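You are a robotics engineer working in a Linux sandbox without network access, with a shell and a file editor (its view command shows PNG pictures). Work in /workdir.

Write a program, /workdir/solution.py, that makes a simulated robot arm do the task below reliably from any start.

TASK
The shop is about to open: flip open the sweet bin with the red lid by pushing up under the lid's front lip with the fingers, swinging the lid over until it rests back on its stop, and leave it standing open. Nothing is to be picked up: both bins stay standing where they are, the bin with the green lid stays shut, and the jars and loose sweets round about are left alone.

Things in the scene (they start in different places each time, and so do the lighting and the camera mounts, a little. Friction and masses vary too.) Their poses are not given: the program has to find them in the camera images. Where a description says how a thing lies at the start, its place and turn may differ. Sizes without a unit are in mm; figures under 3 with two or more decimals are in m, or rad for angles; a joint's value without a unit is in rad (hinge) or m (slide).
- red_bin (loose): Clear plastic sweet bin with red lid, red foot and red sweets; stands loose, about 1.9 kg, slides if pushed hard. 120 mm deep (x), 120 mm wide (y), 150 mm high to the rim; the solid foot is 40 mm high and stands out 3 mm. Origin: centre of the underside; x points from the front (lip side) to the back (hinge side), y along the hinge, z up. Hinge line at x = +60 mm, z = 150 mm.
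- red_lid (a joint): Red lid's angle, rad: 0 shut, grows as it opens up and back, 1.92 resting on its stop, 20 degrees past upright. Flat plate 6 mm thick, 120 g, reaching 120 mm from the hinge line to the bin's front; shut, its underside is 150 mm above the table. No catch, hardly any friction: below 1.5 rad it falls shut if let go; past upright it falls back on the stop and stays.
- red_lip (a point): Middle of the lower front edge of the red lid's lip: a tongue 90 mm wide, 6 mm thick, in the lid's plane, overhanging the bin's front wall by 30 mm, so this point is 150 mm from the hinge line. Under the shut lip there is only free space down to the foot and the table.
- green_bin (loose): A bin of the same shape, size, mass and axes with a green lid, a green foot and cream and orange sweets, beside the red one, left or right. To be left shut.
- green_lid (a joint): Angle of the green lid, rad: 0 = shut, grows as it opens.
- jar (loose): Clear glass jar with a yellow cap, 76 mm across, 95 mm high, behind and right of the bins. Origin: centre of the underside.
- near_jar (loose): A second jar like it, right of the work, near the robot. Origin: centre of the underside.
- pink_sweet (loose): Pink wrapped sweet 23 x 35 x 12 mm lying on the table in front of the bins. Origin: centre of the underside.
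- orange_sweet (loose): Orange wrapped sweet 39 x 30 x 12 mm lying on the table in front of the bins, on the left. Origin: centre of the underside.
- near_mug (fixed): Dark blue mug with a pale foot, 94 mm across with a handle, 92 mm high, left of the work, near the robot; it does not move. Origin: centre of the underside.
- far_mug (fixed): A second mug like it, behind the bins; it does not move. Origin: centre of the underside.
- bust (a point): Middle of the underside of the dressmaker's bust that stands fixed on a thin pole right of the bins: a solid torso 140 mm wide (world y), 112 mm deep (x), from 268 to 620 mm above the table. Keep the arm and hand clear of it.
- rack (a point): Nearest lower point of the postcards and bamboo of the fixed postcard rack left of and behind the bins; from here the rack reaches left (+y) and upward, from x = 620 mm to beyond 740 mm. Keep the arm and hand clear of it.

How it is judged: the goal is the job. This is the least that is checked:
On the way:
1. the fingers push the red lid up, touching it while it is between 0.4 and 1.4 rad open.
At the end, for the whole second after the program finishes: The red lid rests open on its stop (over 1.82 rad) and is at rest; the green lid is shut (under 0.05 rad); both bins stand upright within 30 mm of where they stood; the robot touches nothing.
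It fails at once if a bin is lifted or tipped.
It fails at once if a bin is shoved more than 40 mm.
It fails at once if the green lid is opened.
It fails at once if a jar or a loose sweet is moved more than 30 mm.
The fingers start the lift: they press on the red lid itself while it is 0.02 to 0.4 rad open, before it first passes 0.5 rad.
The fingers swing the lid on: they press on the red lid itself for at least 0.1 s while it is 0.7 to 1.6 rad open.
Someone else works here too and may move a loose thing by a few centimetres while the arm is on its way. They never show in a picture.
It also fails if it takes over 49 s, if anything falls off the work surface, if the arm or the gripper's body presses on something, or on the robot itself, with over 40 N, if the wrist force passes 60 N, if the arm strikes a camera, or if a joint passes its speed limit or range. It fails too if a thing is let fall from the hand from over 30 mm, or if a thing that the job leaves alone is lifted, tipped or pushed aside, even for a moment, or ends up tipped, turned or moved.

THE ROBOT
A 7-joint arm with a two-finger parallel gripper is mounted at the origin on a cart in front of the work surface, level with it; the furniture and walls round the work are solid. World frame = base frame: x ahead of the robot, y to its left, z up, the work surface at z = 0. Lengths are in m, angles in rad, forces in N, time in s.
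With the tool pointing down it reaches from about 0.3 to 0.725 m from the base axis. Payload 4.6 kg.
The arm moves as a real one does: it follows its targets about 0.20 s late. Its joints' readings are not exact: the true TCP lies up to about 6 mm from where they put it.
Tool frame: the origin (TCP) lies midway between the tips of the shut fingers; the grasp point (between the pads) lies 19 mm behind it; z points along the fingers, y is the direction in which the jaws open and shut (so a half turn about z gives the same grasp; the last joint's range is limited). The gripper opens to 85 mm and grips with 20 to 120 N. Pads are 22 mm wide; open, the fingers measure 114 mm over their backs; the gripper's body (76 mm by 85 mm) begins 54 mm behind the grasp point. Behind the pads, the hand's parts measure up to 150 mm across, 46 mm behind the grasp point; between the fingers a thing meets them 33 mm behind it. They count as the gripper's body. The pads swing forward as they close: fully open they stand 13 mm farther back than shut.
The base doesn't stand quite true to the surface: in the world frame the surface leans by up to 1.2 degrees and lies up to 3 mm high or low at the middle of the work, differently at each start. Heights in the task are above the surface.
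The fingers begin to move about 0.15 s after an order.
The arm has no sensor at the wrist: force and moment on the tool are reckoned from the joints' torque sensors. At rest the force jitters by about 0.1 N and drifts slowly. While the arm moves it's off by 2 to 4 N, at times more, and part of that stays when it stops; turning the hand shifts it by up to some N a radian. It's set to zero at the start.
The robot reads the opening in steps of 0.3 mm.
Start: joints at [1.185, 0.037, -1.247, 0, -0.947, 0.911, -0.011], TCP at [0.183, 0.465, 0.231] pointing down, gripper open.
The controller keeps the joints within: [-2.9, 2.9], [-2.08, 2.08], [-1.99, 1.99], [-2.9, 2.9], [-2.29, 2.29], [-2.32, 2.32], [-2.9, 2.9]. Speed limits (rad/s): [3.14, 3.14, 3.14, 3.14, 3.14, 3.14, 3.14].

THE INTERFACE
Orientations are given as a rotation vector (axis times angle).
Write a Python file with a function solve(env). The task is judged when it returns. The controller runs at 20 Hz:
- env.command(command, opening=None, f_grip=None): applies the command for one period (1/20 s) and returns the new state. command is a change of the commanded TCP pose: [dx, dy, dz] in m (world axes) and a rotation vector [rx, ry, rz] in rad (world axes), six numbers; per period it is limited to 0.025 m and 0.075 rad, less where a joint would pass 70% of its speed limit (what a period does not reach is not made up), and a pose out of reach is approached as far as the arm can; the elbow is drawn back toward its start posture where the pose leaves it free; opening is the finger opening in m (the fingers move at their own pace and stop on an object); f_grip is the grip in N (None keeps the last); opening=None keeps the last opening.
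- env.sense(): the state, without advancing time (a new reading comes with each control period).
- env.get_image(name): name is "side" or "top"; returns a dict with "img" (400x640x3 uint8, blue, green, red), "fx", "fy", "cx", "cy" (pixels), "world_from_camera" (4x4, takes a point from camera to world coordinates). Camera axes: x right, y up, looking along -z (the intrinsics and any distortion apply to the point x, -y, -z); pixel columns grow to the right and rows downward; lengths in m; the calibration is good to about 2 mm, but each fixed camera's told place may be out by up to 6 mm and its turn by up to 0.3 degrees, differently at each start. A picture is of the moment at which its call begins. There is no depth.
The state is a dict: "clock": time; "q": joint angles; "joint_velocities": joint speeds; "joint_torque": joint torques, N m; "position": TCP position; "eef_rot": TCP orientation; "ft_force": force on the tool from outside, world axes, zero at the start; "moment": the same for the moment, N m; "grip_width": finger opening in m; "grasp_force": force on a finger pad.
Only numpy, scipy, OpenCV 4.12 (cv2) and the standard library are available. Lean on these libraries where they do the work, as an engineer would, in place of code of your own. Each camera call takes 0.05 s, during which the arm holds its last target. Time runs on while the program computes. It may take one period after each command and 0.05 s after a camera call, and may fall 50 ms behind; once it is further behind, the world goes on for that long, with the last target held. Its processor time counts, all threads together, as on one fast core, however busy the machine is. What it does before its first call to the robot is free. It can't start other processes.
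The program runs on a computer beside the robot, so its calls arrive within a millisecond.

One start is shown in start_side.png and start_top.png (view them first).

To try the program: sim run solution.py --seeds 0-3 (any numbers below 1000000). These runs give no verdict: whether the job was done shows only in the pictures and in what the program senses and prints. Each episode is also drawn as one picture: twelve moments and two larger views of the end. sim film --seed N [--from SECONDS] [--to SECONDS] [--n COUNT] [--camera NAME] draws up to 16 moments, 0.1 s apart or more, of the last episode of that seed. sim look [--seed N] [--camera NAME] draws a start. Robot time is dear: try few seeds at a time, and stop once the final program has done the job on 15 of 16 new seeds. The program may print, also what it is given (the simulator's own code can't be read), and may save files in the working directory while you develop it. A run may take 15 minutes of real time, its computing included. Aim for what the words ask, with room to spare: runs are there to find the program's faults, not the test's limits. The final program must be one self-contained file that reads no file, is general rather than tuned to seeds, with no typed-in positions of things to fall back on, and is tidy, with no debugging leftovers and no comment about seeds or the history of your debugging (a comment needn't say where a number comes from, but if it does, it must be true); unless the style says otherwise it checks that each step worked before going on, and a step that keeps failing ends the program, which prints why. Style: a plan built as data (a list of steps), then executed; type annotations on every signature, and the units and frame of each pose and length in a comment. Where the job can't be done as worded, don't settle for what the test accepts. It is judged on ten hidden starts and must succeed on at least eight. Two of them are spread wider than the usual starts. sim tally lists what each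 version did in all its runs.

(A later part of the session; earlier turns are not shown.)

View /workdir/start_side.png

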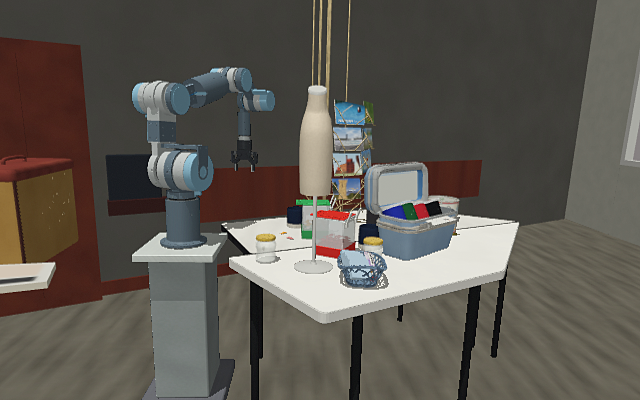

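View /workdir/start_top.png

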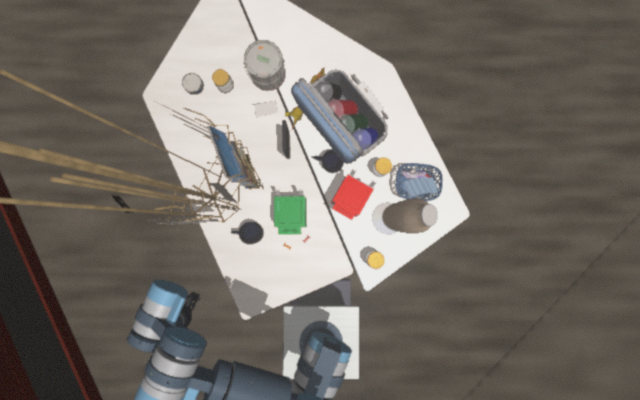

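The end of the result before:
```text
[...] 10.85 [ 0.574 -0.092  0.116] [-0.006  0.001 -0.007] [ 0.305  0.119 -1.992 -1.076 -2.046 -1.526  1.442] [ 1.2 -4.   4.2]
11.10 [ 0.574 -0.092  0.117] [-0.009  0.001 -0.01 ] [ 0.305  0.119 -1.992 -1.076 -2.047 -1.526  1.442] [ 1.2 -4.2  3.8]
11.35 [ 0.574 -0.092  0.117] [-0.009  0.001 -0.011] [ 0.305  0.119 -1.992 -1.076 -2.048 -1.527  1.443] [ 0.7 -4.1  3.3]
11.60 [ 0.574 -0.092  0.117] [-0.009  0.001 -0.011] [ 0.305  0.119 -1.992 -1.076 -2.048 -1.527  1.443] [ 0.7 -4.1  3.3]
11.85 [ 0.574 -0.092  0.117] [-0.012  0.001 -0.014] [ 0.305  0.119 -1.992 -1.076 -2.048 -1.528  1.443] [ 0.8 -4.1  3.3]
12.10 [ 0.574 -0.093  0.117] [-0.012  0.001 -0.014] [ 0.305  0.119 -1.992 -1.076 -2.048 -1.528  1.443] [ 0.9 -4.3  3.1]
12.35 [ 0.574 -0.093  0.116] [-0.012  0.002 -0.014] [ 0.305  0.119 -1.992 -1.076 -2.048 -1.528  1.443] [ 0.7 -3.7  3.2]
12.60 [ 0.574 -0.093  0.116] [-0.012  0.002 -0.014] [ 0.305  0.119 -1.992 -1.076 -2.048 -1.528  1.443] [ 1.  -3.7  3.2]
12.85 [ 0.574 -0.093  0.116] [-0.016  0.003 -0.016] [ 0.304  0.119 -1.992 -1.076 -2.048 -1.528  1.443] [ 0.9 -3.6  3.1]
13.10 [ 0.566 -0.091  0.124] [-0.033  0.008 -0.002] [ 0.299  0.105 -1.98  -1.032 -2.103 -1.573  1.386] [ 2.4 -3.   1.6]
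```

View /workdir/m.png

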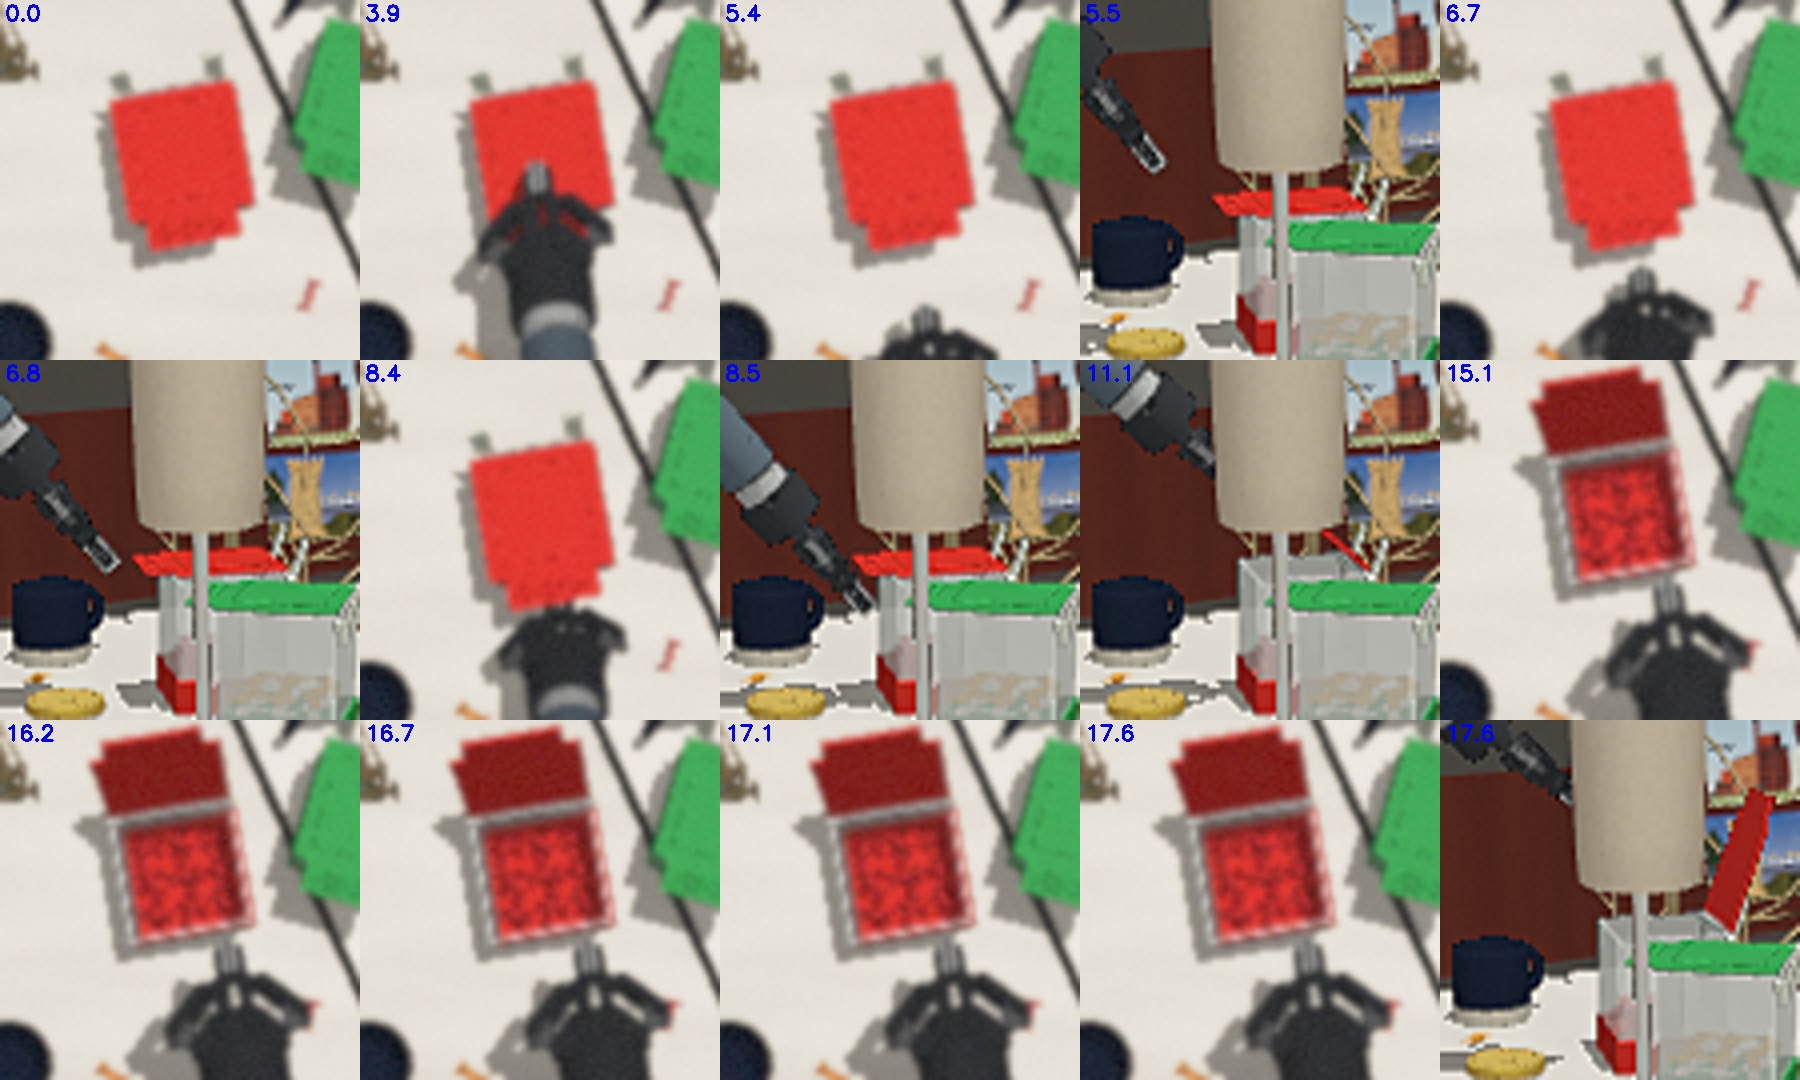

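```bash
cd /workdir; cat > scan.py <<'E'
import numpy as np,solution as S,emu
from multiprocessing import Pool
# closed-form family: parameter = forearm elevation
U,F,K,T=.2773,.3958,.1393,.3678;SH=np.array([0,0,.2952])
def family(tcp,a):
    W=tcp-T*a-SH;out=[]
    q1=np.linspace(-1.2,1.9,1500)[:,None];el=np.linspace(-1.2,1.2,241)[None,:]
    return W
def ok(args):
    r,d,z=args;res=[]
    for l3 in(1.99,1.94,1.90):
      emu.LIM[2]=l3;emu.LIM[4]=2.29-(1.99-l3)
      q=emu.Q0.copy();q[0]=0;got=None
      from scipy.spatial.transform import Rotation as R
      for dd in np.linspace(0,d,10):
        h=S.HandPose(np.array([r,0,z]),np.radians(dd),np.radians(80))
        for _ in range(6):q=emu.step(q,h.tcp(),h.rotation().as_matrix())
      for p in range(80,19,-1):
        h=S.HandPose(np.array([r,0,z]),np.radians(d),np.radians(p))
        for _ in range(2):q=emu.step(q,h.tcp(),h.rotation().as_matrix())
        if np.linalg.norm(emu.fk(q)[0]-h.tcp())>2e-4:break
        got=p
      res.append(got)
    return res
D=[15,0,-5,-10,-15,-20,-30,-40,-50]
with Pool(4) as p:
  for z in(.11,.2,.27):
    print('z',z,D)
    for r in(.40,.44,.48,.52,.57,.63):
        print(r,' '.join('%s/%s/%s'%tuple(x) for x in p.map(ok,[(r,d,z) for d in D])))
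E
OMP_NUM_THREADS=1 python3 scan.py
```

```text
z 0.11 [15, 0, -5, -10, -15, -20, -30, -40, -50]
0.4 60/62/64 60/63/65 60/63/65 60/62/64 60/62/64 59/61/63 56/59/61 48/52/55 20/20/20
0.44 55/57/59 55/57/59 55/57/59 55/57/59 55/57/59 54/56/58 50/53/55 38/44/47 20/20/20
0.48 50/52/54 49/51/53 50/52/54 51/52/54 51/52/54 50/51/53 44/47/49 20/31/38 20/20/20
0.52 46/47/49 44/45/47 46/47/48 47/48/49 46/48/49 45/47/48 38/41/43 20/20/20 20/20/20
0.57 41/42/43 40/41/41 43/43/44 43/44/44 42/43/44 40/41/42 28/32/35 20/20/20 20/20/20
0.63 35/36/37 37/38/38 39/40/40 39/40/40 37/38/39 33/34/36 20/20/20 20/20/20 20/20/20
z 0.2 [15, 0, -5, -10, -15, -20, -30, -40, -50]
0.4 52/54/55 51/54/56 51/54/56 52/54/56 52/54/55 51/53/55 47/50/52 37/41/45 20/20/20
0.44 48/50/51 47/49/51 47/49/51 48/50/51 48/50/51 47/49/51 42/45/47 29/34/38 20/20/20
0.48 44/45/47 42/44/46 43/45/47 44/46/47 44/46/47 43/45/46 37/40/42 20/25/30 20/20/20
0.52 39/41/43 37/39/41 39/41/42 40/42/43 40/41/43 38/40/42 31/34/36 20/20/20 20/20/20
0.57 34/36/37 34/34/35 36/37/37 36/37/38 35/37/38 33/35/36 23/26/29 20/20/20 20/20/20
0.63 29/30/31 31/31/32 33/33/34 32/33/34 30/31/32 26/28/30 20/20/20 20/20/20 20/20/20
z 0.27 [15, 0, -5, -10, -15, -20, -30, -40, -50]
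0.4 44/46/48 42/45/47 44/46/47 44/46/48 44/46/48 43/45/47 38/41/43 27/32/35 20/20/20
0.44 41/43/44 39/41/43 40/42/44 41/43/44 41/43/44 40/42/44 34/37/39 20/26/30 20/20/20
0.48 37/39/41 35/37/39 37/38/40 38/39/41 37/39/41 36/38/40 30/33/35 20/20/23 20/20/20
0.52 33/35/37 31/33/34 33/35/36 34/36/37 34/36/37 32/34/36 25/28/30 20/20/20 20/20/20
0.57 29/30/32 28/28/29 30/31/32 30/32/33 30/31/32 27/29/31 20/21/23 20/20/20 20/20/20
0.63 23/25/26 26/26/26 27/28/28 26/27/28 24/26/27 21/23/24 20/20/20 20/20/20 20/20/20
```

```bash
cd /workdir; cat > sm.py <<'E'
import numpy as np,pickle,emu,solution as S
from scipy.spatial.transform import Rotation as R
np.set_printoptions(precision=3,suppress=True,linewidth=170)
r=pickle.load(open('/workdir/data/r1799215583.91_1460.pkl','rb'))
for i,dp in((140,[0,0,0]),(165,[0,0,0]),(240,[0,0,0]),(240,[-.003,.001,-.004])):
  s=r['s'][i][1];P=s['position']+dp;M=R.from_rotvec(s['eef_rot']).as_matrix();print(i,s['q'],np.degrees(np.arcsin(-M[2,2])))
  for sg in(1,-1):
    q=s['q'].copy();n0=None
    for k in range(61):
        for _ in range(4):
            p,m,ps,zs=emu.fk(q);J=np.r_[np.cross(zs,p-ps).T,zs.T];q=q+np.linalg.pinv(J)@np.r_[P-p,R.from_matrix(M@m.T).as_rotvec()]
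        n=np.linalg.svd(J)[2][-1]
        n=n*np.sign(n[1])*sg if n0 is None else n*np.sign(n@n0);n0=n
        if k%8==0:print('  ',sg,q)
        q=q+.04*n
E
python3 sm.py
```

```text
140 [ 0.247 -0.603 -1.986 -0.396 -1.699 -0.556  0.606] 48.31465976447809
   1 [ 0.247 -0.603 -1.985 -0.396 -1.699 -0.556  0.606]
   1 [ 0.241 -0.485 -1.914 -0.401 -1.878 -0.781  0.62 ]
   1 [ 0.227 -0.372 -1.856 -0.404 -2.056 -1.015  0.63 ]
   1 [ 0.206 -0.268 -1.814 -0.406 -2.232 -1.256  0.636]
   1 [ 0.18  -0.175 -1.792 -0.409 -2.406 -1.505  0.641]
   1 [ 0.15  -0.097 -1.792 -0.415 -2.578 -1.761  0.646]
   1 [ 0.117 -0.037 -1.817 -0.426 -2.748 -2.022  0.653]
   1 [ 0.081  0.003 -1.866 -0.442 -2.915 -2.284  0.662]
   -1 [ 0.247 -0.603 -1.985 -0.396 -1.699 -0.556  0.606]
   -1 [ 0.244 -0.725 -2.065 -0.387 -1.517 -0.337  0.586]
   -1 [ 0.232 -0.847 -2.153 -0.374 -1.333 -0.125  0.56 ]
   -1 [ 0.211 -0.968 -2.246 -0.358 -1.146  0.081  0.529]
   -1 [ 0.183 -1.086 -2.342 -0.338 -0.956  0.283  0.495]
   -1 [ 0.15  -1.197 -2.44  -0.317 -0.76   0.481  0.459]
   -1 [ 0.115 -1.297 -2.538 -0.294 -0.556  0.676  0.425]
   -1 [ 0.079 -1.378 -2.632 -0.271 -0.341  0.871  0.393]
165 [ 0.306 -0.018 -1.991 -0.871 -2.266 -1.662  1.21 ] 41.20699128770269
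   1 [ 0.305 -0.018 -1.991 -0.87  -2.266 -1.663  1.208]
   1 [ 0.28   0.068 -1.992 -0.968 -2.419 -1.887  1.311]
   1 [ 0.244  0.136 -2.009 -1.092 -2.563 -2.101  1.432]
   1 [ 0.197  0.187 -2.034 -1.238 -2.698 -2.302  1.562]
   1 [ 0.136  0.224 -2.055 -1.392 -2.834 -2.499  1.686]
   1 [ 0.057  0.248 -2.065 -1.531 -2.984 -2.711  1.777]
   1 [-0.035  0.254 -2.066 -1.623 -3.153 -2.947  1.807]
   1 [-0.128  0.237 -2.073 -1.654 -3.328 -3.191  1.774]
   -1 [ 0.305 -0.018 -1.991 -0.87  -2.266 -1.663  1.208]
   -1 [ 0.322 -0.119 -2.007 -0.794 -2.105 -1.434  1.121]
   -1 [ 0.329 -0.231 -2.041 -0.734 -1.939 -1.206  1.045]
   -1 [ 0.327 -0.351 -2.09  -0.684 -1.77  -0.984  0.975]
   -1 [ 0.315 -0.477 -2.151 -0.638 -1.598 -0.769  0.907]
   -1 [ 0.292 -0.604 -2.221 -0.595 -1.423 -0.56   0.839]
   -1 [ 0.261 -0.732 -2.3   -0.551 -1.246 -0.358  0.77 ]
   -1 [ 0.223 -0.859 -2.385 -0.507 -1.066 -0.161  0.701]
240 [ 0.305  0.119 -1.992 -1.076 -2.048 -1.528  1.443] 40.45209266739326
   1 [ 0.304  0.119 -1.991 -1.075 -2.049 -1.529  1.441]
   1 [ 0.297  0.198 -2.002 -1.224 -2.178 -1.7    1.607]
   1 [ 0.279  0.257 -2.031 -1.401 -2.285 -1.843  1.792]
   1 [ 0.249  0.303 -2.067 -1.597 -2.378 -1.964  1.984]
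   1 [ 0.203  0.345 -2.093 -1.798 -2.475 -2.084  2.165]
   1 [ 0.138  0.391 -2.091 -1.986 -2.601 -2.234  2.313]
   1 [ 0.063  0.439 -2.047 -2.113 -2.766 -2.438  2.386]
   1 [-0.007  0.474 -1.98  -2.156 -2.948 -2.674  2.373]
   -1 [ 0.304  0.119 -1.991 -1.075 -2.049 -1.529  1.441]
   -1 [ 0.303  0.024 -2.003 -0.956 -1.9   -1.336  1.302]
   -1 [ 0.293 -0.083 -2.035 -0.862 -1.737 -1.134  1.185]
   -1 [ 0.274 -0.197 -2.084 -0.785 -1.566 -0.932  1.082]
   -1 [ 0.247 -0.313 -2.146 -0.718 -1.389 -0.733  0.989]
   -1 [ 0.212 -0.428 -2.216 -0.657 -1.207 -0.538  0.9  ]
   -1 [ 0.171 -0.54  -2.294 -0.599 -1.019 -0.347  0.816]
   -1 [ 0.126 -0.645 -2.378 -0.544 -0.825 -0.159  0.736]
240 [ 0.305  0.119 -1.992 -1.076 -2.048 -1.528  1.443] 40.45209266739326
   1 [ 0.322  0.102 -2.028 -1.108 -2.019 -1.494  1.491]
   1 [ 0.316  0.18  -2.043 -1.263 -2.144 -1.658  1.663]
   1 [ 0.299  0.239 -2.074 -1.443 -2.246 -1.793  1.853]
   1 [ 0.267  0.285 -2.111 -1.641 -2.337 -1.909  2.046]
   1 [ 0.219  0.328 -2.138 -1.845 -2.432 -2.024  2.229]
   1 [ 0.152  0.376 -2.137 -2.036 -2.556 -2.168  2.379]
   1 [ 0.077  0.428 -2.093 -2.173 -2.718 -2.364  2.461]
   1 [ 0.008  0.469 -2.022 -2.227 -2.899 -2.596  2.46 ]
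   -1 [ 0.322  0.102 -2.028 -1.108 -2.019 -1.494  1.491]
   -1 [ 0.319  0.007 -2.036 -0.984 -1.874 -1.308  1.343]
   -1 [ 0.307 -0.1   -2.066 -0.885 -1.715 -1.111  1.218]
   -1 [ 0.286 -0.214 -2.112 -0.803 -1.546 -0.912  1.109]
   -1 [ 0.257 -0.33  -2.172 -0.732 -1.37  -0.715  1.01 ]
   -1 [ 0.22  -0.446 -2.241 -0.668 -1.189 -0.522  0.917]
   -1 [ 0.177 -0.558 -2.318 -0.608 -1.003 -0.332  0.829]
   -1 [ 0.13  -0.664 -2.401 -0.551 -0.81  -0.146  0.746]
```

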